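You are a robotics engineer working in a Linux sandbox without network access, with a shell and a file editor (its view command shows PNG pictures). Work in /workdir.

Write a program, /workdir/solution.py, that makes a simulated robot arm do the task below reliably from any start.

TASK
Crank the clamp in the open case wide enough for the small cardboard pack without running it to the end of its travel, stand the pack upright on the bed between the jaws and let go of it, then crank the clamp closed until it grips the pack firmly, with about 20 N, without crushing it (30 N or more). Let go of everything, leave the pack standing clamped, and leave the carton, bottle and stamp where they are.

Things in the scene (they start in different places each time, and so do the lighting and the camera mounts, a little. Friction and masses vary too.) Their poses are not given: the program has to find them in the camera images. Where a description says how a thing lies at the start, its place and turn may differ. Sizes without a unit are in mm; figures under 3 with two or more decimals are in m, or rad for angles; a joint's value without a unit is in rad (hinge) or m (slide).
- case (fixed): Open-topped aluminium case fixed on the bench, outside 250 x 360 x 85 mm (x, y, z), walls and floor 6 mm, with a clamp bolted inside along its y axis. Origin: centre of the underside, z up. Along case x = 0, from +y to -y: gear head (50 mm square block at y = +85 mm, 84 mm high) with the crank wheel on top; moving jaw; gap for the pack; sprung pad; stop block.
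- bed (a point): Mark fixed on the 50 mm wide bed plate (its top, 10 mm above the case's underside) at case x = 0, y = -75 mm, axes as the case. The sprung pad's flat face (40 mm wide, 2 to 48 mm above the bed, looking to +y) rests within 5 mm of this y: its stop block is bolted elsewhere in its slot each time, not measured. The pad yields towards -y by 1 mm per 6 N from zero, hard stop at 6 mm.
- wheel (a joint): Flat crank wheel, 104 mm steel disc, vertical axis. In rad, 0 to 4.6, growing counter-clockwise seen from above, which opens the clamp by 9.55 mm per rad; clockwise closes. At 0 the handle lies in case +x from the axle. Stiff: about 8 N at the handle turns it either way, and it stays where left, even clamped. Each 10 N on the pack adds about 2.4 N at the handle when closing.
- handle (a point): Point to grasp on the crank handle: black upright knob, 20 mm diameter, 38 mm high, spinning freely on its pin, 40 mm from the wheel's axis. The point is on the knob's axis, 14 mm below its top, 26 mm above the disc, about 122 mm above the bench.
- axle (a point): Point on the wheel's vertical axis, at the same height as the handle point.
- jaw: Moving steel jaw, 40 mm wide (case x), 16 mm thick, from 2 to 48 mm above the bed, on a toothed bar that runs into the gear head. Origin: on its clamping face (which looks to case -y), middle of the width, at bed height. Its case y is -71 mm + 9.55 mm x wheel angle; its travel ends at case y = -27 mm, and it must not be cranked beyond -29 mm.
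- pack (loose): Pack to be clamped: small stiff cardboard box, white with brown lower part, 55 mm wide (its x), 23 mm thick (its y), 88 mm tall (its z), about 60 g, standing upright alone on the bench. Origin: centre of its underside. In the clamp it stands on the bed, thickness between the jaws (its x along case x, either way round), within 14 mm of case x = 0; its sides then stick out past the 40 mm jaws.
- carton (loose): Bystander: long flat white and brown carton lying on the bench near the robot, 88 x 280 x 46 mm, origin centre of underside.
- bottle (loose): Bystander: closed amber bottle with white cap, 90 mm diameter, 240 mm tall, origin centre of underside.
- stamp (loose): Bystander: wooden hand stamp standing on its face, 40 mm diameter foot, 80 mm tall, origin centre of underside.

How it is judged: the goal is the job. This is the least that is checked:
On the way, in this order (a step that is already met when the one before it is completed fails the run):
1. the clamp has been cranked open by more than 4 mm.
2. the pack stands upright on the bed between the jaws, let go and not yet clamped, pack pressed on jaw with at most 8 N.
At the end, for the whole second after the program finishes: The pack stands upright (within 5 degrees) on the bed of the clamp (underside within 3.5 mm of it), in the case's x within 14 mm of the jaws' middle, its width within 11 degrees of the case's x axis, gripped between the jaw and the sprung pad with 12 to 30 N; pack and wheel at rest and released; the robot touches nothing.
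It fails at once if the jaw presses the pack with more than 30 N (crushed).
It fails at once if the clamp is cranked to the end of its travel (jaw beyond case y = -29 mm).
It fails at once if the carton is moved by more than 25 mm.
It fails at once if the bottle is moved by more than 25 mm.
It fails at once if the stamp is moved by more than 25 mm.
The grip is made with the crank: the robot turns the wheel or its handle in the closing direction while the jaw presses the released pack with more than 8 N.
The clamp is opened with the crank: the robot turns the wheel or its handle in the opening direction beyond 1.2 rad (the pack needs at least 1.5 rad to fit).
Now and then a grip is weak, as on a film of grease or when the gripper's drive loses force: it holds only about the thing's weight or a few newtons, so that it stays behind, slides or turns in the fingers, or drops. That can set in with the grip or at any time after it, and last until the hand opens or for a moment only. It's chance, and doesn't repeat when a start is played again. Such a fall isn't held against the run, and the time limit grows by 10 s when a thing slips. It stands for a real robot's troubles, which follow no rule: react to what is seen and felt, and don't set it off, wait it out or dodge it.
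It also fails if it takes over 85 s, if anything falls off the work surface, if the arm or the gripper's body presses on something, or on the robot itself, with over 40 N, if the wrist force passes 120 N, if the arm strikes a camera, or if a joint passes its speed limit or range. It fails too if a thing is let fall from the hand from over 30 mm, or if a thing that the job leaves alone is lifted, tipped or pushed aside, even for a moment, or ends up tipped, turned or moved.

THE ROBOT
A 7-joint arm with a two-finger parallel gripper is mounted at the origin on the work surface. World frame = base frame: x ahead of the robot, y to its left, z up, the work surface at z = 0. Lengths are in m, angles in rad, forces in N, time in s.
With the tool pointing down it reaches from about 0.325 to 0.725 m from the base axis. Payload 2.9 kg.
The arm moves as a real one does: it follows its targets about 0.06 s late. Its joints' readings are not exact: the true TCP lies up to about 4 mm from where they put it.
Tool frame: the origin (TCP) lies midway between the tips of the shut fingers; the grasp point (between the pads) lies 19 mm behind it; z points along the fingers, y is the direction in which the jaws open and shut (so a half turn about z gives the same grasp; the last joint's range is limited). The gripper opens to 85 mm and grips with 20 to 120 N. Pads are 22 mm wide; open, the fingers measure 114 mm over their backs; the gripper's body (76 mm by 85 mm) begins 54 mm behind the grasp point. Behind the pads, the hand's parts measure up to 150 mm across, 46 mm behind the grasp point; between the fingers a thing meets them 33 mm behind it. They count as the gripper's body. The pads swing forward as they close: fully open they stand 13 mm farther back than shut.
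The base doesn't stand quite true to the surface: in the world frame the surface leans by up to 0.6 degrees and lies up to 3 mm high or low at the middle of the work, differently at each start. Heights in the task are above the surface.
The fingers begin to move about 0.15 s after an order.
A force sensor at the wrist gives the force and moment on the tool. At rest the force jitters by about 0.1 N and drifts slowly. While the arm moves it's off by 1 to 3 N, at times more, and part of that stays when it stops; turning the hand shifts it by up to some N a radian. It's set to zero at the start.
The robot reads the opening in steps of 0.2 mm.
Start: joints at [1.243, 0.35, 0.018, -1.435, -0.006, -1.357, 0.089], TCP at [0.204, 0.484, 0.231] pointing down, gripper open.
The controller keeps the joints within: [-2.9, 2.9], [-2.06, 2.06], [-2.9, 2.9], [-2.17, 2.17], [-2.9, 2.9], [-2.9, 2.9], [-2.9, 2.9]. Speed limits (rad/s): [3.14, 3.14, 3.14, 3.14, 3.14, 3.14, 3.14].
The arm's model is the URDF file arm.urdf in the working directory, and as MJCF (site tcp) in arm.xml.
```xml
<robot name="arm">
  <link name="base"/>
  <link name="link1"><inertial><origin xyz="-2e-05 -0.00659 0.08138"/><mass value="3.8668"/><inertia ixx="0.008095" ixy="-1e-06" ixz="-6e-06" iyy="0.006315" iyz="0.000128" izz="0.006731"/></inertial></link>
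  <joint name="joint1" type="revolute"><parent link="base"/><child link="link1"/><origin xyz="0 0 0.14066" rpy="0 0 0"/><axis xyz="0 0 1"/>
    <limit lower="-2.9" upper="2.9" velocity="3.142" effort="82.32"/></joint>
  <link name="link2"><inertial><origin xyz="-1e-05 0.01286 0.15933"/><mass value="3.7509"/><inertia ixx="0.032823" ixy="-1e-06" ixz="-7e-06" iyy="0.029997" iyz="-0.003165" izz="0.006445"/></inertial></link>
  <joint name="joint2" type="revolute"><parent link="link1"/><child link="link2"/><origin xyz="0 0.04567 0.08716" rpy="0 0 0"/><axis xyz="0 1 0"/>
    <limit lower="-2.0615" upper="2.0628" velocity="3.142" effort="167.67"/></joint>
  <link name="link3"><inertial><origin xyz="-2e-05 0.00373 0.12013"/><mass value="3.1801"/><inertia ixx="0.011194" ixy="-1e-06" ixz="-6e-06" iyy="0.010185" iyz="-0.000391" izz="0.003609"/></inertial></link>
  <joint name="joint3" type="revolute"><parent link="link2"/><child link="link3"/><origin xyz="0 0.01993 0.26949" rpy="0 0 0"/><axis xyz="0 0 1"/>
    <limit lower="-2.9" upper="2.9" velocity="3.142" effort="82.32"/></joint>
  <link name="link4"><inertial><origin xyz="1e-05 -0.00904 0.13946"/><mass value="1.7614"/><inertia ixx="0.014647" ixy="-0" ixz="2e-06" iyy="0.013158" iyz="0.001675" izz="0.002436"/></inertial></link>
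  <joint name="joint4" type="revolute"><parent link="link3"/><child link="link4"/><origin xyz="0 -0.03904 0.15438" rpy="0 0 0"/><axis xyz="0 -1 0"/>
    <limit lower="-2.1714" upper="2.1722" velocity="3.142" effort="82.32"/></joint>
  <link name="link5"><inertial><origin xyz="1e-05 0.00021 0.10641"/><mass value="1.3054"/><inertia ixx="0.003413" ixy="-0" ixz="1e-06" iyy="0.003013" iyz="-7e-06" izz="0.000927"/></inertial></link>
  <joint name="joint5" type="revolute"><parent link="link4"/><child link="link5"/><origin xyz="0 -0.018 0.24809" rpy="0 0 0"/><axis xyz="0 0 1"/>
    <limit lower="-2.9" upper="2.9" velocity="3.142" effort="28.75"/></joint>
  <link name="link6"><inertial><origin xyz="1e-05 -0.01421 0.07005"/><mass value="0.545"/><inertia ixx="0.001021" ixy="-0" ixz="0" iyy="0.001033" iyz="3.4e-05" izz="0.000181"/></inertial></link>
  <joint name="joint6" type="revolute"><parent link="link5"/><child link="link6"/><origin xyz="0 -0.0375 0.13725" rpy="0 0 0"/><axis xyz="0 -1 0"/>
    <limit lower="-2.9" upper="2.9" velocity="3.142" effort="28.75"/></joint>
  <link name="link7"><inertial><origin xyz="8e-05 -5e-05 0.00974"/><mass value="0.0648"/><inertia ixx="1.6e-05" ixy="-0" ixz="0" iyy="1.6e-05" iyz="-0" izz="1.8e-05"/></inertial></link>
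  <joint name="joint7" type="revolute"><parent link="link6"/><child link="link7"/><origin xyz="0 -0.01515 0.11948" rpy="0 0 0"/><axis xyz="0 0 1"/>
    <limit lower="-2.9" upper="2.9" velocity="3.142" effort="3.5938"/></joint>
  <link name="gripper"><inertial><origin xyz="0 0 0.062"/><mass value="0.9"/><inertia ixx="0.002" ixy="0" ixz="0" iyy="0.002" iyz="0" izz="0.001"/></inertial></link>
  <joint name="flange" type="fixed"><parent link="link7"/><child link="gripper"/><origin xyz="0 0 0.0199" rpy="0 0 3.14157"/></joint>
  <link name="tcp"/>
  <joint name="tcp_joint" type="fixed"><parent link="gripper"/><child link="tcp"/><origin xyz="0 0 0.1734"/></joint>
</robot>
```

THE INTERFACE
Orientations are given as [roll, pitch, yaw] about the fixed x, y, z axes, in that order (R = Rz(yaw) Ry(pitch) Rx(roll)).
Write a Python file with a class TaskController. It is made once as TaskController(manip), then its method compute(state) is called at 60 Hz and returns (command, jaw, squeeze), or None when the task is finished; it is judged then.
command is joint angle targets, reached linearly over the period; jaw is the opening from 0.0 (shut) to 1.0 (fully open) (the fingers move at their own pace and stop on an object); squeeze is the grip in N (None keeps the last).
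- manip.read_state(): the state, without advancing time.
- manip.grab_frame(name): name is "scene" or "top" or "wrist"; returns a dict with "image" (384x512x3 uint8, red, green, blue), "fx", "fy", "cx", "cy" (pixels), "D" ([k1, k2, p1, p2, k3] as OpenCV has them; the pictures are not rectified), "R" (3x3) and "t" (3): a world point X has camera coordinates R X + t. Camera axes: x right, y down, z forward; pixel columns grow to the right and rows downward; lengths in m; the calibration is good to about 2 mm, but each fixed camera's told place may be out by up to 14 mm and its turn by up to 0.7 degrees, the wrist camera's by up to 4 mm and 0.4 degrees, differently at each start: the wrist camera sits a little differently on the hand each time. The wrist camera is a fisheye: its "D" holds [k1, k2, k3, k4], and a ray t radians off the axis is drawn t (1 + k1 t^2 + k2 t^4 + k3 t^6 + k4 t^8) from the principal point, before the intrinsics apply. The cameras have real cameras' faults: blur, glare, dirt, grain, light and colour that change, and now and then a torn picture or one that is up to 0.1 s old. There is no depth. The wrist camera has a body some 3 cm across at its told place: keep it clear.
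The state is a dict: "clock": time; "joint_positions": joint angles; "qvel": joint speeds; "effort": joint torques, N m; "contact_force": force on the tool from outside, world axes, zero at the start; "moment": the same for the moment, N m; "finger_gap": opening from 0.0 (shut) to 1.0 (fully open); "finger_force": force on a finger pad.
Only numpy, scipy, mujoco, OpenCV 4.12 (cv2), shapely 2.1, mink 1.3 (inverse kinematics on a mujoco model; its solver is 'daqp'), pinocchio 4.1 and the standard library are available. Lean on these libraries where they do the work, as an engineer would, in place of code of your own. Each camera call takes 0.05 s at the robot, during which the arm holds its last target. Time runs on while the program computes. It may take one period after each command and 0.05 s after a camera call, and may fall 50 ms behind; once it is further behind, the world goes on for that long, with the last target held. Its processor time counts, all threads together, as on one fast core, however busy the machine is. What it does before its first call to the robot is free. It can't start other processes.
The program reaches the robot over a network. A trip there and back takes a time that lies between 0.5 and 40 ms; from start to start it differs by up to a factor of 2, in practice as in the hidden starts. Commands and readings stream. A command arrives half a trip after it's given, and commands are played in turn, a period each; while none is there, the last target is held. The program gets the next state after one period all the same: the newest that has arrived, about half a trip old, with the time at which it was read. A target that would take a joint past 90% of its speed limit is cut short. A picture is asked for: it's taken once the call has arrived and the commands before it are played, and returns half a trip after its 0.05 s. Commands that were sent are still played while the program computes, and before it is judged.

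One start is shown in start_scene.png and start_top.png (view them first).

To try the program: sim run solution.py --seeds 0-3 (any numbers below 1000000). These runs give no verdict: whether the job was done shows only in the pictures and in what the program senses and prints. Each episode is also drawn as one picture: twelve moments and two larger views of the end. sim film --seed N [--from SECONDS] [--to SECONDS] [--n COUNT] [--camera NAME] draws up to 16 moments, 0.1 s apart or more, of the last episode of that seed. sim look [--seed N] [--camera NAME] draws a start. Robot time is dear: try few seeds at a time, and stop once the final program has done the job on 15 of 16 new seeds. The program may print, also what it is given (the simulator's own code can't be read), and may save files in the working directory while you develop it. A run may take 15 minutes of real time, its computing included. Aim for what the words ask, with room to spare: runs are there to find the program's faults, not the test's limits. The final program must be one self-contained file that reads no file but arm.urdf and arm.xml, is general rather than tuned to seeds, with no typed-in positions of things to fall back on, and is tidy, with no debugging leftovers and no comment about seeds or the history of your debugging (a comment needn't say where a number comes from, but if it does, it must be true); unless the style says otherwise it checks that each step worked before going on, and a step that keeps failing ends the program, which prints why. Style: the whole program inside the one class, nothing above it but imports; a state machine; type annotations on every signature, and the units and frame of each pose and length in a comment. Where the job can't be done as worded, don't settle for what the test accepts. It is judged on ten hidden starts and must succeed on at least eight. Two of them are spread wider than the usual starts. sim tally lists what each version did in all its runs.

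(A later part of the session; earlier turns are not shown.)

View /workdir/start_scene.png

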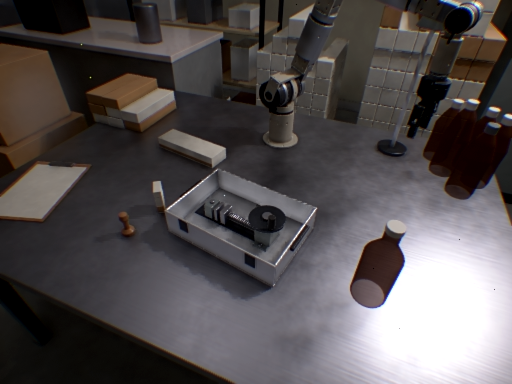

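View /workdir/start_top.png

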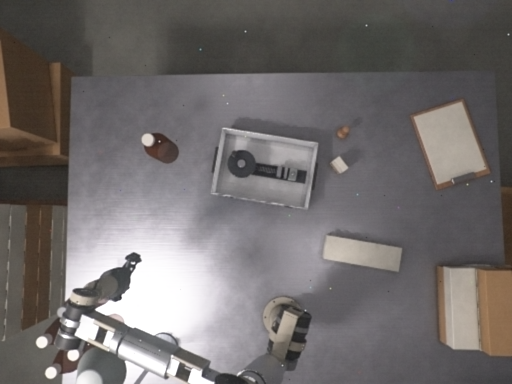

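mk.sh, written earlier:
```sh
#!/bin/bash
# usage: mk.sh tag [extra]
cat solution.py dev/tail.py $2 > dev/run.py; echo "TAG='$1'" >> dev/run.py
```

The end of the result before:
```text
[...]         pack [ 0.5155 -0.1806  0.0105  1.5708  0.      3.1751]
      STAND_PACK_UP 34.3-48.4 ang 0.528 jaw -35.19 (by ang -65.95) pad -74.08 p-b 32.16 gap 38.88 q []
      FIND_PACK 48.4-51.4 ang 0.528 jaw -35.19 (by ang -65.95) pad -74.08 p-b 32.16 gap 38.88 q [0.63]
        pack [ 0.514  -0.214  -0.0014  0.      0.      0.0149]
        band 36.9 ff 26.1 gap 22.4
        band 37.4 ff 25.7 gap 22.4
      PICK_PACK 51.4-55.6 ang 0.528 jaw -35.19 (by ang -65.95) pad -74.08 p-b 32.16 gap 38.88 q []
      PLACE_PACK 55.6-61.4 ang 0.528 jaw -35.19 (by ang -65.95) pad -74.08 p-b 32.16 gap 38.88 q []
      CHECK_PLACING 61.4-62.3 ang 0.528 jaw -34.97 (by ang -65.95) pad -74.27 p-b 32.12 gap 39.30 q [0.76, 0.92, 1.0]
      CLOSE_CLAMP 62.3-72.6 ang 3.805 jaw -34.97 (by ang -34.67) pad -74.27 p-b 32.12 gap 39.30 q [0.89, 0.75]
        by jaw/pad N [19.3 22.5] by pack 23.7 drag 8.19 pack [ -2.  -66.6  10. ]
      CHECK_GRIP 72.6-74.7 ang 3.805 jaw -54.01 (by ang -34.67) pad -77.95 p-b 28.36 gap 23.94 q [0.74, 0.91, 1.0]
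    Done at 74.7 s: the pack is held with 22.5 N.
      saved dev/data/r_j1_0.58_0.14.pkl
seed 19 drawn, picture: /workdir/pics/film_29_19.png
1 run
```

```bash
cd /workdir; cat > dev/fault3.py <<'EOF'

_B4=TaskController
class TaskController(_B4):
    once=True
    def _plan_stand_up(s):
        if s.once: s.once=False;return None
        r=super()._plan_stand_up();print('    plan',r);return r
EOF
dev/mk.sh k1 "dev/fault.py dev/fault3.py"; echo "FAULT=('PLACE_PACK',0.2,0.2,0.38)" >> dev/run.py; sim run dev/run.py --seeds 18 | cut -c1-200; awk 'length>120{print FILENAME": "FNR": "length}' solution.py; wc -l solution.py
```

```bash
cd /workdir; sed -n 1,520p solution.py | head -c 29500
```

```text
seed 18: ran (82.54 s, 1.33 s of it while the program computed)
  peaks (forces smoothed over 0.04 s; joint_speed as a share of its limit): {'wrist_N': 15.23, 'joint_speed': 0.79}
  printed:
      FIND_CASE 0.0-0.0 ang 0.000 jaw -71.00 (by ang -71.00) pad -75.00 p-b 32.40 gap 4.00 q []
      SURVEY_CLAMP 0.0-6.8 ang 0.926 jaw -62.38 (by ang -62.16) pad -74.94 p-b 32.08 gap 12.56 q [0.89, 0.86]
        case [ 0.5516  0.0769 -0.      0.0039 -0.0024 -0.2888] mount [-0.0011 -0.0012 -0.0004 -0.0017 -0.0011  0.0038]
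      OPEN_CLAMP 6.8-15.3 ang 0.933 jaw -62.38 (by ang -62.09) pad -74.94 p-b 32.08 gap 12.56 q [0.9, 0.76]
      CHECK_OPENING 15.3-17.0 ang 0.933 jaw -36.52 (by ang -62.09) pad -75.06 p-b 32.15 gap 38.54 q [0.77, 0.98]
      FIND_PACK 17.0-21.6 ang 0.933 jaw -36.52 (by ang -62.09) pad -75.06 p-b 32.15 gap 38.54 q [0.92, 0.91, 0.61]
        pack [ 0.4793 -0.2982  0.0014  0.      0.      0.1506]
        band 45.6 ff 25.5 gap 22.4
        band 47.8 ff 25.2 gap 22.4
      PICK_PACK 21.6-25.5 ang 0.933 jaw -36.52 (by ang -62.09) pad -75.06 p-b 32.15 gap 38.54 q []
      INJECTED 25.8 [ 0.479 -0.298  0.177  0.151  0.   ]
      PLACE_PACK 25.5-26.9 ang 0.933 jaw -36.52 (by ang -62.09) pad -75.06 p-b 32.15 gap 38.54 q []
    26.9 s, PLACE_PACK: the pack slipped out of the fingers
      SEARCH_PACK 26.9-29.9 ang 0.933 jaw -36.52 (by ang -62.09) pad -75.06 p-b 32.15 gap 38.54 q []
      FIND_PACK 29.9-33.2 ang 0.933 jaw -36.52 (by ang -62.09) pad -75.06 p-b 32.15 gap 38.54 q [0.72]
        pack [ 0.487  -0.2773  0.014   1.5708  0.      3.1758]
      STAND_PACK_UP 33.2-33.2 ang 0.933 jaw -36.52 (by ang -62.09) pad -75.06 p-b 32.15 gap 38.54 q []
    33.2 s, STAND_PACK_UP: the hand cannot lean over the fallen pack
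      PULL_PACK_CLEAR 33.2-39.9 ang 0.933 jaw -36.52 (by ang -62.09) pad -75.06 p-b 32.15 gap 38.54 q []
      FIND_PACK 39.9-43.4 ang 0.933 jaw -36.52 (by ang -62.09) pad -75.06 p-b 32.15 gap 38.54 q [0.74]
        pack [ 0.4893 -0.34    0.0135  1.5708  0.      3.1734]
        plan (array([ 0.48721469, -0.27398452,  0.01102461, -1.53901202, -0.61086524]), array([ 0.47917825, -0.29565919,  0.06735841, -1.53901202,  0.95993109]), np.float64(0.055))
      STAND_PACK_UP 43.4-54.7 ang 0.933 jaw -36.52 (by ang -62.09) pad -75.06 p-b 32.15 gap 38.54 q []
      FIND_PACK 54.7-57.6 ang 0.933 jaw -36.52 (by ang -62.09) pad -75.06 p-b 32.15 gap 38.54 q [0.62]
        pack [ 0.4773 -0.2957  0.0015  0.      0.      0.0383]
        band 45.4 ff 25.3 gap 22.4
        band 47.3 ff 25.0 gap 22.4
      PICK_PACK 57.6-61.8 ang 0.933 jaw -36.52 (by ang -62.09) pad -75.06 p-b 32.15 gap 38.54 q []
      PLACE_PACK 61.8-67.6 ang 0.933 jaw -36.52 (by ang -62.09) pad -75.06 p-b 32.15 gap 38.54 q []
      CHECK_PLACING 67.6-68.5 ang 0.933 jaw -36.59 (by ang -62.09) pad -74.71 p-b 32.34 gap 38.12 q [0.88, 0.81, 0.93]
      CLOSE_CLAMP 68.5-78.9 ang 3.626 jaw -36.59 (by ang -36.37) pad -74.71 p-b 32.34 gap 38.12 q [0.92, 0.71]
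        by jaw/pad N [18.9 19.5] by pack 24.5 drag 8.21 pack [ -0.5 -67.3  10. ]
      CHECK_GRIP 78.9-80.8 ang 3.626 jaw -55.33 (by ang -36.37) pad -78.00 p-b 29.08 gap 22.68 q [0.92, 0.88, 0.96]
    Done at 80.8 s: the pack is held with 19.5 N.
      saved dev/data/r_k1_0.55_0.08.pkl
seed 18 drawn, picture: /workdir/pics/film_30_18.png
1 run
solution.py: 769: 121
solution.py: 847: 122
solution.py: 973: 124
solution.py: 1032: 121
solution.py: 1044: 125
solution.py: 1064: 122
1092 solution.py
```

```text
from __future__ import annotations

from collections import Counter, deque
from collections.abc import Callable, Generator, Iterable, Sequence
from enum import Enum, auto
from itertools import chain, product, takewhile
from typing import Any

import cv2
import mink
import mujoco
import numpy as np
from scipy.optimize import least_squares
from scipy.spatial import KDTree
from scipy.spatial.transform import Rotation


class TaskController:
    """Cranks the clamp open, stands the pack between its jaws and cranks it shut to about 20 N.

    Things are found by fitting wire models to the edges in the pictures. The clamping force is
    read off the sprung pad's deflection, with the wrist force as a guard.

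    Units are m, rad, N and s throughout. The arrays that are passed around:
      hand pose  [x, y, z, yaw, tilt]: the TCP in the world frame. The tool points down, is tilted
                 about its y axis and then turned about the vertical.
      pack pose  [x, y, z, roll, pitch, yaw]: the centre of its underside in the world frame.
      clamp      the case's pose, as for the pack, then the wheel angle and the case-frame y of the
                 jaw's face, of the pad's face and of the stop block's bolt.
      edges      rows [point (3), tangent (3), polarity, part] in the thing's own frame. Seen from
                 above, polarity 1 is brighter on the left, -1 on the right, 0 either way.
    """

    class State(Enum):
        FIND_CASE = auto()
        SURVEY_CLAMP = auto()
        OPEN_CLAMP = auto()
        CHECK_OPENING = auto()
        FIND_PACK = auto()
        SEARCH_PACK = auto()
        STAND_PACK_UP = auto()
        PULL_PACK_CLEAR = auto()
        PICK_PACK = auto()
        PLACE_PACK = auto()
        CHECK_PLACING = auto()
        CLOSE_CLAMP = auto()
        CHECK_GRIP = auto()
        DONE = auto()

    class Setback(Exception):
        """A step did not work: why, and the state from which to try again."""

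        def __init__(self, reason: str, resume: TaskController.State) -> None:
            super().__init__(reason)
            self.resume = resume

    Motion = Generator[None, None, Any]  # yields once per control period
    Step = Generator[None, None, State]  # a state's work; returns the next state

    RATE = 60.0  # Hz
    DELAY = 0.08  # s from a command to the arm's answer
    TRIES = 4  # setbacks in one state that end the program

    # The robot.
    STROKE = 0.085  # m, the fingers' full opening
    CAMERA_OFFSET = np.array([0.084, -0.020, 0.0])  # m, world frame at yaw 0: TCP to below the camera
    REACH = (0.33, 0.70)  # m from the base axis, for viewpoints
    HOVER = 0.16  # m, TCP above the bench: clears the clamp, the pack and the stamp
    ALOFT = 0.21  # m, TCP above the bench: the same for a tilted hand
    HIGH = 0.30  # m, TCP above the bench: clears the bottle too

    # The clamp, in m in the case frame.
    CASE, KNOB, JAW, PAD, BLOCK = range(5)  # its parts
    ANGLE, JAW_Y, PAD_Y, BOLT_Y = range(6, 10)  # places in the clamp array
    CASE_SIZE = np.array([0.250, 0.360, 0.085])
    WALL = 0.006  # the walls' and the floor's thickness
    AXLE = np.array([0.0, 0.085, 0.0])
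    CRANK_RADIUS = 0.040
    KNOB_GRIP_Z = 0.113  # TCP height on the knob: the fingertips pass over the wheel's hub
    BED_Z, JAW_TOP_Z, KNOB_TOP_Z = 0.010, 0.058, 0.136
    JAW_SHUT_Y = -0.071
    BOLT_BEHIND_PAD = 0.0324  # with the pad unloaded
    LEAD = 0.00955  # m of jaw travel per rad
    WIDEST_ANGLE = 3.85  # rad, which leaves the jaw 5 mm short of the forbidden part of its travel
    OPEN_GAP = 0.038  # m between jaw and pad while the pack goes in
    PAD_STIFFNESS = 6000.0  # N/m
    DRAG_PER_GRIP = 0.24  # N at the knob per N on the pack
    GRIP, GRIP_TOLERANCE = 20.0, 4.0  # N on the pack

    # The pack, in m in its own frame.
    PACK_SIZE = np.array([0.055, 0.023, 0.088])
    BAND_Z = (0.006, 0.029)  # the brown band round it
    PACK_GRIP_Z = 0.060  # TCP height on it: the fingertips stay above the jaws
    PACK_SQUEEZE = 25.0  # N
    # How it can rest (upright, on a broad side, on a narrow side): roll, pitch (rad), origin's height (m).
    RESTS = ((0.0, 0.0, 0.0), (np.pi / 2, 0.0, 0.0115), (0.0, np.pi / 2, 0.0275))

    class View:
        """A picture with the lens distortion taken out, and the camera that took it."""

        FINGER_ROW = 240  # px: the wrist camera sees the hand below this row

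        def __init__(self, frames: Sequence[dict[str, Any]], mount: np.ndarray) -> None:
            """mount: the camera's shift (m) and turn (rad) from its told pose, in its own frame."""
            frame = frames[len(frames) // 2]
            self.mount, self.R, self.t = mount, np.array(frame["R"]), np.array(frame["t"])
            raw = np.sort([f["image"] for f in frames], axis=0)[len(frames) // 2]  # outvotes a torn one
            lens = np.array([[frame["fx"], 0, frame["cx"]], [0, frame["fy"], frame["cy"]], [0, 0, 1]])
            self.K, size, undistort = lens.copy(), raw.shape[1::-1], cv2.initUndistortRectifyMap
            if len(frame["D"]) == 4:
                raw = cv2.medianBlur(raw, 3)[:self.FINGER_ROW]
                self.K[:2, 2], size, undistort = (360, 270), (720, 340), cv2.fisheye.initUndistortRectifyMap
            u, v = undistort(lens, np.array(frame["D"]), np.eye(3), self.K, size, cv2.CV_32FC1)
            self.valid = np.float32((u > 3) & (u < raw.shape[1] - 4) & (v > 3) & (v < raw.shape[0] - 4))
            rgb = cv2.remap(raw, u, v, cv2.INTER_CUBIC, borderMode=cv2.BORDER_REPLICATE)
            red, green, blue = cv2.split(cv2.GaussianBlur(np.float32(rgb), (0, 0), 0.8))
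            self.grey = (red + green + blue) / 3
            grain = np.median(np.abs(np.diff(np.log(self.grey[::4] + 15)))[self.valid[::4, 1:] > 0])
            self.faint = float(np.clip(4 * grain, 0.008, 0.02))  # the relative slope per px of the faintest edge
            self.slope = self.unit_slope(self.grey) * self.valid[..., None]
            warmth = (red - blue) / (red + blue + 20)
            self.brown = np.clip((warmth - np.median(warmth[::4, ::4]) - 0.03) / 0.15, 0, 1) * self.valid

        def unit_slope(self, grey: np.ndarray) -> np.ndarray:
            """The brightness gradient, of length 1 on any clear edge and 0 on a plain surface."""
            dx, dy = (cv2.Sobel(np.log(grey + 15), -1, *axis, scale=1 / 8) for axis in ((1, 0), (0, 1)))
            length = np.sqrt(dx * dx + dy * dy + self.faint ** 2)
            return cv2.merge([dx / length, dy / length])

        @staticmethod
        def sample(image: np.ndarray, pixels: np.ndarray) -> np.ndarray:
            """The image's values at an array (n, m, 2) of pixel positions."""
            return cv2.remap(image, np.float32(pixels), None, cv2.INTER_LINEAR)

        def matrix(self, mount: np.ndarray | None = None) -> np.ndarray:
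            """The 3 x 4 projection from the world frame (m) to pixels."""
            mount = self.mount if mount is None else mount
            return self.K @ cv2.Rodrigues(mount[3:])[0] @ np.c_[self.R, self.t - mount[:3]]

        def eye(self) -> np.ndarray:
            """The camera's position in the world frame (m)."""
            return self.R.T @ (self.mount[:3] - self.t)

        def project(self, points: np.ndarray, mount: np.ndarray | None = None) -> np.ndarray:
            """The pixels of world points (m)."""
            matrix = self.matrix(mount)
            rays = points @ matrix[:, :3].T + matrix[:, 3]
            return rays[..., :2] / np.maximum(rays[..., 2:], 1e-3)

        def sweep(self, points: np.ndarray, shifts: np.ndarray) -> tuple[np.ndarray, np.ndarray]:
            """Pixel columns and rows (shift, point) of world points moved by each world shift (m)."""
            matrix = self.matrix()
            rays, moves = np.float32(points @ matrix[:, :3].T + matrix[:, 3]), np.float32(shifts @ matrix[:, :3].T)
            u, v, depth = (np.add.outer(moves[:, i], rays[:, i]) for i in range(3))
            depth = np.maximum(depth, 1e-3)
            return u / depth, v / depth

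        def agreement(self, edges: np.ndarray, shifts: np.ndarray) -> np.ndarray:
            """How well (-1 to 1) each world-frame edge lies on one in the picture, for each shift (m)."""
            u, v = self.sweep(edges[:, :3], shifts)
            tu, tv, tw = np.float32(self.matrix()[:, :3] @ edges[:, 3:6].T)
            du, dv = tu - u * tw, tv - v * tw
            gu, gv = cv2.split(cv2.remap(self.slope, u, v, cv2.INTER_LINEAR))
            across, along = gu * dv - gv * du, gu * du + gv * dv
            sign = np.where(edges[:, 6] == 0, 1, np.sign(across) * np.float32(edges[:, 6])) if edges[:, 6].any() else 1
            return (sign * across * across - along * along) / (du * du + dv * dv + 1e-6)

        def match(self, edges: np.ndarray, reach: float) -> tuple[np.ndarray, np.ndarray, np.ndarray]:
            """The picture's edge within reach (px) of each world-frame edge: pixel, normal and weight.

            The weight is -1 for an edge that is out of the picture.
            """
            here = self.project(edges[:, :3])
            along = self.project(edges[:, :3] + 1e-3 * edges[:, 3:6]) - here
            along /= np.maximum(np.linalg.norm(along, axis=1, keepdims=True), 1e-9)
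            normal = along[:, ::-1] * [1, -1]
            offsets = np.arange(-reach - 1, reach + 1.01, 0.5)
            pixels = here[:, None] + offsets[:, None] * normal[:, None]
            profile = np.mean([self.sample(self.grey, pixels + k * along[:, None]) for k in (-1.2, 0, 1.2)], axis=0)
            slope = (profile[:, 2:] - profile[:, :-2]) / (profile.mean(axis=1, keepdims=True) + 15)
            slope = np.where(edges[:, 6:7] == 0, np.abs(slope), slope * edges[:, 6:7])
            before, middle, after, offsets = slope[:, :-2], slope[:, 1:-1], slope[:, 2:], offsets[2:-2]
            peaks = np.maximum(middle, 0) * ((middle >= before) & (middle > after))
            best = np.arange(len(edges)), np.argmax(np.sqrt(peaks) * np.exp(-(offsets / reach) ** 2), axis=1)
            bend = np.minimum(before[best] - 2 * middle[best] + after[best], -1e-9)
            offset = offsets[best[1]] + np.clip((before[best] - after[best]) / bend, -1, 1) / 4
            weight = peaks[best] ** 2 / (peaks[best] ** 2 + self.faint ** 2)
            inside = self.sample(self.valid, pixels).min(axis=1) > 0.99
            return here + offset[:, None] * normal, normal, np.where(inside, weight, -1)

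    # ---------------------------------------------------------------- the state machine

    def __init__(self, manip: Any) -> None:
        cv2.setNumThreads(1)
        model = mujoco.MjModel.from_xml_path("arm.xml")
        self.arm = mink.Configuration(model)
        self.tool_task = mink.FrameTask("tcp", "site", position_cost=1.0, orientation_cost=1.0)
        self.elbow_task = mink.PostureTask(model, cost=[0, 0, 0.01, 0, 0, 0, 0], gain=0.05)
        self.elbow_task.set_target(np.zeros(model.nq))
        self.limits = [mink.ConfigurationLimit(model, min_distance_from_limits=0.03)]
        self.pack_model = self._pack_model(0.004)
        self.rough_pack_model = self._pack_model(0.018)

        self.mounts = {name: np.zeros(6) for name in ("top", "scene", "wrist")}  # see View
        self.fixed_views: list[TaskController.View] = []
        self.clamp, self.pack = np.zeros(10), np.zeros(6)
        self.pack_guesses: list[np.ndarray] = []  # pack poses still to be looked at
        self.pack_home: np.ndarray | None = None  # m, world frame: where it first stood
        self.pack_in_clamp = False
        self.bystanders = np.empty((0, 3))  # m, world frame: places taken by stamp and bottle
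        self.wheel_view: TaskController.View | None = None  # taken since the wheel last turned
        self.play = 0.0  # m along case y by which the open gap is wider than the pack is thick
        self.unloaded = np.zeros(2)  # m along case y from the bolt to jaw and pad, before the closing
        self.squash = 0.0  # m along case y by which the jaw has pushed the pad back; < 0: play left
        self.drag = 8.0  # N at the knob that turn the unloaded wheel
        self.forces: deque[np.ndarray] = deque(maxlen=6)  # N, world frame

        self.manip = manip
        self.state = manip.read_state()
        self.joints = np.array(self.state["joint_positions"])
        tool = self._tool()
        self.hand = np.r_[tool[:3, 3], np.arctan2(tool[1, 0], tool[0, 0]), 0]  # commanded hand pose
        self.opening, self.squeeze = self.STROKE, 25.0  # m, N
        self.step = self.State.FIND_CASE
        self.setbacks: Counter[TaskController.State] = Counter()
        self.machine = self._run()

    def compute(self, state: dict[str, Any]) -> tuple[np.ndarray, float, float] | None:
        self.state = state
        self.forces.append(np.array(state["contact_force"]))
        try:
            next(self.machine)
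        except StopIteration:
            return None
        return self.joints, self.opening / self.STROKE, self.squeeze

    def _run(self) -> Motion:
        while self.step is not self.State.DONE:
            try:
                self.step = yield from getattr(self, f"_{self.step.name.lower()}")()
            except self.Setback as setback:
                self.setbacks[self.step] += 1
                print(f"{self.state['clock']:.1f} s, {self.step.name}: {setback}")
                if self.setbacks[self.step] >= self.TRIES:
                    print(f"Giving up: {self.step.name} failed {self.TRIES} times.")
                    return
                self.step = setback.resume
        print(f"Done at {self.state['clock']:.1f} s: the pack is held with {self.squash * self.PAD_STIFFNESS:.1f} N.")

    def _find_case(self) -> Step:
        self.fixed_views = [self._picture("top"), self._picture("scene")]
        self.clamp, score = self._spot_case(self.fixed_views[0])
        if score < 0.3:
            yield from self._wait(0.3)
            raise self.Setback("no case in the top picture", self.State.FIND_CASE)
        return self.State.SURVEY_CLAMP

    def _survey_clamp(self) -> Step:
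        """Measures the clamp from three sides, which also shows how the wrist camera really sits."""
        above = self._viewpoint(self._to_world(self.clamp, [0.06, 0, 0]), self.HIGH, self.clamp[5])
        if self.hand[2] < self.HIGH - 0.01:
            yield from self._move(np.r_[(3 * self.hand[:2] + above[:2]) / 4, self.HIGH, self.hand[3:]])
        self.mounts["wrist"][:] = 0
        views = [(yield from self._look(above))]
        clamp, score = self._spot_case(views[0])
        if score < 0.2 or np.linalg.norm(clamp[:2] - self.clamp[:2]) > 0.08:
            raise self.Setback("the case is not where the top camera saw it", self.State.SURVEY_CLAMP)
        self.clamp = clamp
        views.append((yield from self._look(self._gap_viewpoint())))
        views.append((yield from self._look(self._wheel_viewpoint())))
        if not self._fit_clamp(views):
            raise self.Setback("the clamp does not match the pictures", self.State.SURVEY_CLAMP)
        self.wheel_view = views[2]
        return self.State.OPEN_CLAMP

    def _open_clamp(self) -> Step:
        yield from self._sight_knob(self.State.CHECK_OPENING)
        angle = self.clamp[self.ANGLE] + (self.OPEN_GAP - self._gap()) / self.LEAD
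        yield from self._crank(min(angle, self.WIDEST_ANGLE), self.State.CHECK_OPENING)
        return self.State.CHECK_OPENING

    def _check_opening(self) -> Step:
        self._measure_jaws((yield from self._look(self._gap_viewpoint())), self.State.CHECK_OPENING)
        if self._gap() < self.OPEN_GAP - 0.005:
            raise self.Setback(f"the gap is only {1000 * self._gap():.0f} mm", self.State.OPEN_CLAMP)
        self.play = self._gap() - self.PACK_SIZE[1]
        return self.State.FIND_PACK

    def _find_pack(self) -> Step:
        """Takes a close look, from its left and its right, at the likeliest place for the pack."""
        if not self.pack_guesses:
            self.pack_guesses = self._guess_pack()
        guess = self.pack_guesses.pop(0)
        rest = self._rest(guess)
        yaw = self.clamp[5] if rest or self.setbacks[self.step] else self._nearest_yaw(guess[5], guess)
        views = yield from self._look_both_sides(self._pack_centre(guess), self.HOVER, yaw)
        rough, score = self._scan_pack(views, guess[:3] + self._grid(0.036, 0.003), self._turns(rest))[0]
        pack, quality = self._fit(views, self._pack_edges, rough, [0.004] * 3 + [0, 0, 0.15], (5, 3, 2))
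        if score + quality < 0.9:
            self.pack_guesses.append(guess)
            resume = self.State.FIND_PACK if self.pack_home is None else self.State.SEARCH_PACK
            raise self.Setback("no pack where it was expected", resume)
        self.pack, self.pack_guesses = pack, [pack.copy()]
        if self.pack_home is None:
            self.pack_home = pack[:3].copy()
        return self.State.STAND_PACK_UP if rest else self.State.PICK_PACK

    def _search_pack(self) -> Step:
        """Looks, from higher up, for a pack that got away near the place where it last was."""
        centre = np.r_[self.pack[:2], self.clamp[2]]
        yield from self._rise()
        views = yield from self._look_both_sides(centre, self.HIGH - 0.02, self.clamp[5])
        places = self._busiest(views, centre + self._grid(0.15, 0.005), 0.03, 0.6)
        places[:, 2] += self.WALL * self._in_case(places)
        guess, score = max((self._scan_pack(views, places + [0, 0, z], self._turns(rest))[0]
                            for rest, (_, _, z) in enumerate(self.RESTS)), key=lambda found: found[1])
        if score < 0.35:
            self.pack[:2] = (self.pack[:2] + self.pack_home[:2]) / 2
            raise self.Setback("the pack is not to be seen", self.State.SEARCH_PACK)
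        self.pack, self.pack_guesses = guess.copy(), [guess]
        return self.State.FIND_PACK

    def _stand_pack_up(self) -> Step:
        """Takes the fallen pack with the hand leaning one way and sets it down leaning the other."""
        plan = self._plan_stand_up()
        if plan is None:
            raise self.Setback("the hand cannot lean over the fallen pack", self.State.PULL_PACK_CLEAR)
        take, put, width = plan
        self.opening = width + 0.020
        above, near = self._approach(take)
        yield from self._move(above)
        try:
            yield from self._move(near, 0.2)
            yield from self._take(take, width)
            yield from self._carry(chain(self._move(near), self._move(above, 0.2)), width)
            yield from self._carry(self._move(self._aloft(put)), width)
            yield from self._carry(self._move(put + [0, 0, 0.025, 0, 0], 0.2), width)
            yield from self._carry(self._set_down(put[2], 0.06), width)
            yield from self._let_go()
        except self.Setback:
            yield from self._straighten(above)
            raise
        yield from self._straighten(above)
        self.pack = np.r_[self.pack_home, 0, 0, put[3] + (np.pi / 2 if width == self.PACK_SIZE[0] else 0)]
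        self.pack_guesses = [self.pack.copy()]
        return self.State.FIND_PACK

    def _pull_pack_clear(self) -> Step:
        """Pulls the fallen pack back by its foot, away from whatever its top points at."""
        take, width = self._fallen_grasp(0.025)
        pull = -0.065 * np.array([np.cos(take[3]), np.sin(take[3]), 0, 0, 0])  # m, world frame
        take[3] = self._nearest_yaw(take[3], take)
        if not (self._has_room(take, width) and self._has_room(take + pull, width)):
            raise self.Setback("there is no room for the hand at the fallen pack", self.State.PULL_PACK_CLEAR)
        self.opening = width + 0.020
        yield from self._move(np.r_[take[:2], self.hand[2], take[3:]])
        yield from self._move(take + [0, 0, 0.035, 0, 0], 0.2)
        yield from self._take(take, width)
        yield from self._carry(self._move(take + pull + [0, 0, 0.002, 0, 0]), width)
        yield from self._let_go()
        self.pack[:2] += pull[:2]
        self.pack_guesses = [self.pack.copy()]
        return self.State.FIND_PACK

    def _pick_pack(self) -> Step:
        """Takes the standing pack across its thickness and lifts it above the case's rim."""
        grasp = np.r_[self.pack[:3] + [0, 0, self.PACK_GRIP_Z], self._nearest_yaw(self.pack[5], self.pack), 0]
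        self.opening = self.PACK_SIZE[1] + 0.020
        yield from self._move(grasp + [0, 0, 0.045, 0, 0])
        yield from self._take(grasp, self.PACK_SIZE[1])
        band = self._band_in_hand()
        past_wheel = self._to_local(self.clamp, grasp[:3])[1] > 0
        height = self.clamp[2] + (self.KNOB_TOP_Z if past_wheel else self.CASE_SIZE[2]) + self.PACK_GRIP_Z + 0.032
        lift = chain(self._move(np.r_[grasp[:2], height, grasp[3:]], 0.15), self._wait(0.15))
        yield from self._carry(takewhile(lambda _: self._grip_is_firm(), lift), self.PACK_SIZE[1])
        if not self._grip_is_firm() or self.hand[2] < height - 0.001 or abs(self._band_in_hand() - band) > 0.006:
            yield from self._carry(self._set_down(grasp[2], 0.10), self.PACK_SIZE[1])
            yield from self._let_go()
            raise self.Setback("the pack is not held firmly", self.State.FIND_PACK)
        return self.State.PLACE_PACK

    def _place_pack(self) -> Step:
        """Stands the pack on the bed, midway between jaw and pad."""
        middle = (self.clamp[self.JAW_Y] + self.clamp[self.PAD_Y]) / 2
        seat = np.r_[self._to_world(self.clamp, [0, middle, self.BED_Z]), 0, 0, self.clamp[5]]
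        hand, width = np.r_[seat[:3] + [0, 0, self.PACK_GRIP_Z], seat[5], 0], self.PACK_SIZE[1]
        yield from self._carry(self._move(np.r_[hand[:2], self.hand[2], hand[3:]], 0.25), width)
        yield from self._carry(self._settle(), width)
        yield from self._carry(self._set_down(hand[2], 0.07), width)
        if self.hand[2] > hand[2] + 0.035:
            yield from self._carry(self._move(hand + [0, 0, 0.100, 0, 0], 0.15), width)
            raise self.Setback("the pack met the top of the jaws", self.State.PLACE_PACK)
        yield from self._let_go()
        self.pack = seat
        return self.State.CHECK_PLACING

    def _check_placing(self) -> Step:
        view = yield from self._look(self._gap_viewpoint())
        self.pack_in_clamp = self._find_seated_pack(view)
        if not self.pack_in_clamp:
            raise self.Setback("the pack does not stand between the jaws", self.State.SEARCH_PACK)
        if abs(self._to_local(self.clamp, self.pack[:3])[0]) > 0.009:
            self.pack_in_clamp, self.pack_guesses = False, [self.pack]
            raise self.Setback("the pack stands off the jaws' middle", self.State.FIND_PACK)
        self._measure_jaws(view, self.State.CHECK_PLACING)
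        self.unloaded, self.squash = self._from_bolt(), -self.play
        return self.State.CLOSE_CLAMP

    def _close_clamp(self) -> Step:
        yield from self._sight_knob(self.State.CHECK_GRIP)
        turn = (self.GRIP / self.PAD_STIFFNESS - self.squash) / self.LEAD
        yield from self._crank(self.clamp[self.ANGLE] - turn, self.State.CHECK_GRIP)
        return self.State.CHECK_GRIP

    def _check_grip(self) -> Step:
        """Reads the pad's deflection three ways: off the pad, the pack and the jaw, which also shows any play."""
        view = yield from self._look(self._gap_viewpoint())
        if not self._find_seated_pack(view):
            raise self.Setback("the pack no longer stands between the jaws", self.State.CHECK_GRIP)
        self._measure_jaws(view, self.State.CHECK_GRIP)
        by_jaw, by_pad = self.unloaded - self._from_bolt() - [self.play, 0]
        pack_face = self._to_local(self.clamp, self.pack[:3])[1] - self.PACK_SIZE[1] / 2
        by_pack = self.clamp[self.BOLT_Y] + self.unloaded[1] - pack_face
        self.squash = by_jaw if by_pad < 0.0008 and by_jaw < 0 else float(np.median([by_jaw, by_pad, by_pack]))
        force = max(self.squash, 0) * self.PAD_STIFFNESS
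        if abs(force - self.GRIP) > self.GRIP_TOLERANCE:
            raise self.Setback(f"the pack is held with {force:.0f} N", self.State.CLOSE_CLAMP)
        return self.State.DONE

    # ---------------------------------------------------------------- handling the pack

    def _take(self, grasp: np.ndarray, width: float) -> Motion:
        """Comes down to a hand pose from above it and grips the pack, which is this wide (m) there."""
        yield from self._settle()
        if (yield from self._lower(grasp[2], 0.07, 6.0)):
            yield from self._rise()
            raise self.Setback("the fingers met something at the pack", self.State.FIND_PACK)
        yield from self._settle()
        if abs((yield from self._grasp(self.PACK_SQUEEZE)) - width) > 0.004:
            yield from self._let_go()
            raise self.Setback("the fingers did not close on the pack", self.State.FIND_PACK)

    def _carry(self, motion: Iterable[None], width: float) -> Motion:
        """Runs a motion for as long as the pack, this wide (m), is between the fingers."""
        for _ in motion:
            yield
            if self._finger_gap() < width - 0.006:
                self.pack[:2] = self._tool()[:2, 3]
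                yield from self._let_go()
                x, y, _ = self._to_local(self.clamp, self.pack[:3])
                over_gap = abs(x) < 0.02 and self.clamp[self.PAD_Y] < y < self.clamp[self.JAW_Y]
                raise self.Setback("the pack slipped out of the fingers",
                                   self.State.CHECK_PLACING if over_gap else self.State.SEARCH_PACK)

    def _grip_is_firm(self) -> bool:
        return self.state["finger_force"] > 0.7 * self.squeeze

    def _set_down(self, z: float, speed: float) -> Motion:
        """Lowers the held pack at a speed (m/s) until it stands, which should be with the TCP at world z (m)."""
        if not (yield from self._lower(z + 0.010, speed, 4.0)):
            yield from self._lower(z - 0.007, 0.015, 3.5)

    def _aloft(self, hand: np.ndarray) -> np.ndarray:
        """The hand pose above this one at which the hand can tilt freely."""
        return np.r_[hand[:2], self.clamp[2] + self.ALOFT, hand[3:]]

    def _approach(self, take: np.ndarray) -> tuple[np.ndarray, np.ndarray]:
        """The hand poses on the way down to a leaning one: upright and aloft, then leaning and near."""
        return self._aloft(take) * [1, 1, 1, 1, 0], take + [0, 0, 0.045, 0, 0]

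    def _straighten(self, came_by: np.ndarray) -> Motion:
        """Brings a leaning hand upright, if need be back through a hand pose that it came by."""
        upright = self._aloft(np.r_[self.hand[:3], self.clamp[5], 0])
        if self._route(self.hand, upright, self.joints) is None:
            yield from self._move(came_by)
        yield from self._move(upright)

    def _fallen_grasp(self, along: float) -> tuple[np.ndarray, float]:
        """The upright hand pose, its x axis towards the fallen pack's top, this far (m) from the pack's underside.

        Also returns the pack's width (m) between the fingers.
        """
        spot = self._to_world(self.pack, [0, 0, along])
        x, y, _ = spot - self.pack[:3]
        on_broad_side = self._rest(self.pack) == 1
        grasp = np.r_[spot - [0, 0, 0.0025 * on_broad_side], np.arctan2(y, x), 0]
        return grasp, self.PACK_SIZE[0 if on_broad_side else 1]

    def _plan_stand_up(self) -> tuple[np.ndarray, np.ndarray, float] | None:
        """Hand poses, about a quarter turn of tilt apart, to take the fallen pack and stand it where it first stood.

        Also returns its width (m) between the fingers.
        """
        along = 0.066  # m from the pack's underside to the TCP
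        grasp, width = self._fallen_grasp(along)
        sunk = self.pack[2] - grasp[2]  # m from the pack's axis down to the TCP
        for lean, side in product(np.radians([35, 25, 45, 15, 6]), (-1, 1)):
            yaw = grasp[3] if side > 0 else grasp[3] - np.copysign(np.pi, grasp[3])
            take = np.r_[grasp[:3], yaw, side * lean]
            above, near = self._approach(take)
            if not (self._has_room(take, width) and self._can_follow(above, near, take)):
                continue
            tilt = min(np.pi / 2 - lean, np.radians(75))  # the pack rocks upright from what this leaves
            for swing in np.radians([0, 30, -30, 60, -60, 90, -90, 120, -120, 150, -150, 180, -180]):
                offset = Rotation.from_euler("z", yaw + swing).apply([side * sunk, 0, along])
                put = np.r_[self.pack_home + offset, yaw + swing, -side * tilt]
                if self._has_room(put, width) and self._can_follow(above, self._aloft(put), put):
                    return take, put, width
        return None

    def _has_room(self, hand: np.ndarray, width: float) -> bool:
        """Whether the hand, opened for this width (m), comes down to a pose clear of the case and the bystanders."""
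        finger = width / 2 + 0.025
        boxes = [((-0.011, -finger, -0.050), (0.011, finger, 0.0)),  # m, tool frame: the pads
                 ((-0.020, -finger - 0.022, -0.100), (0.020, finger + 0.022, -0.050)),  # their links
                 ((-0.038, -0.043, -0.175), (0.038, 0.043, -0.073)),  # the body
                 ((-0.055, -0.070, -0.370), (0.055, 0.070, -0.190)),  # the wrist
                 ((0.066, 0.002, -0.160), (0.102, 0.038, -0.124))]  # the camera
        points = np.vs
```

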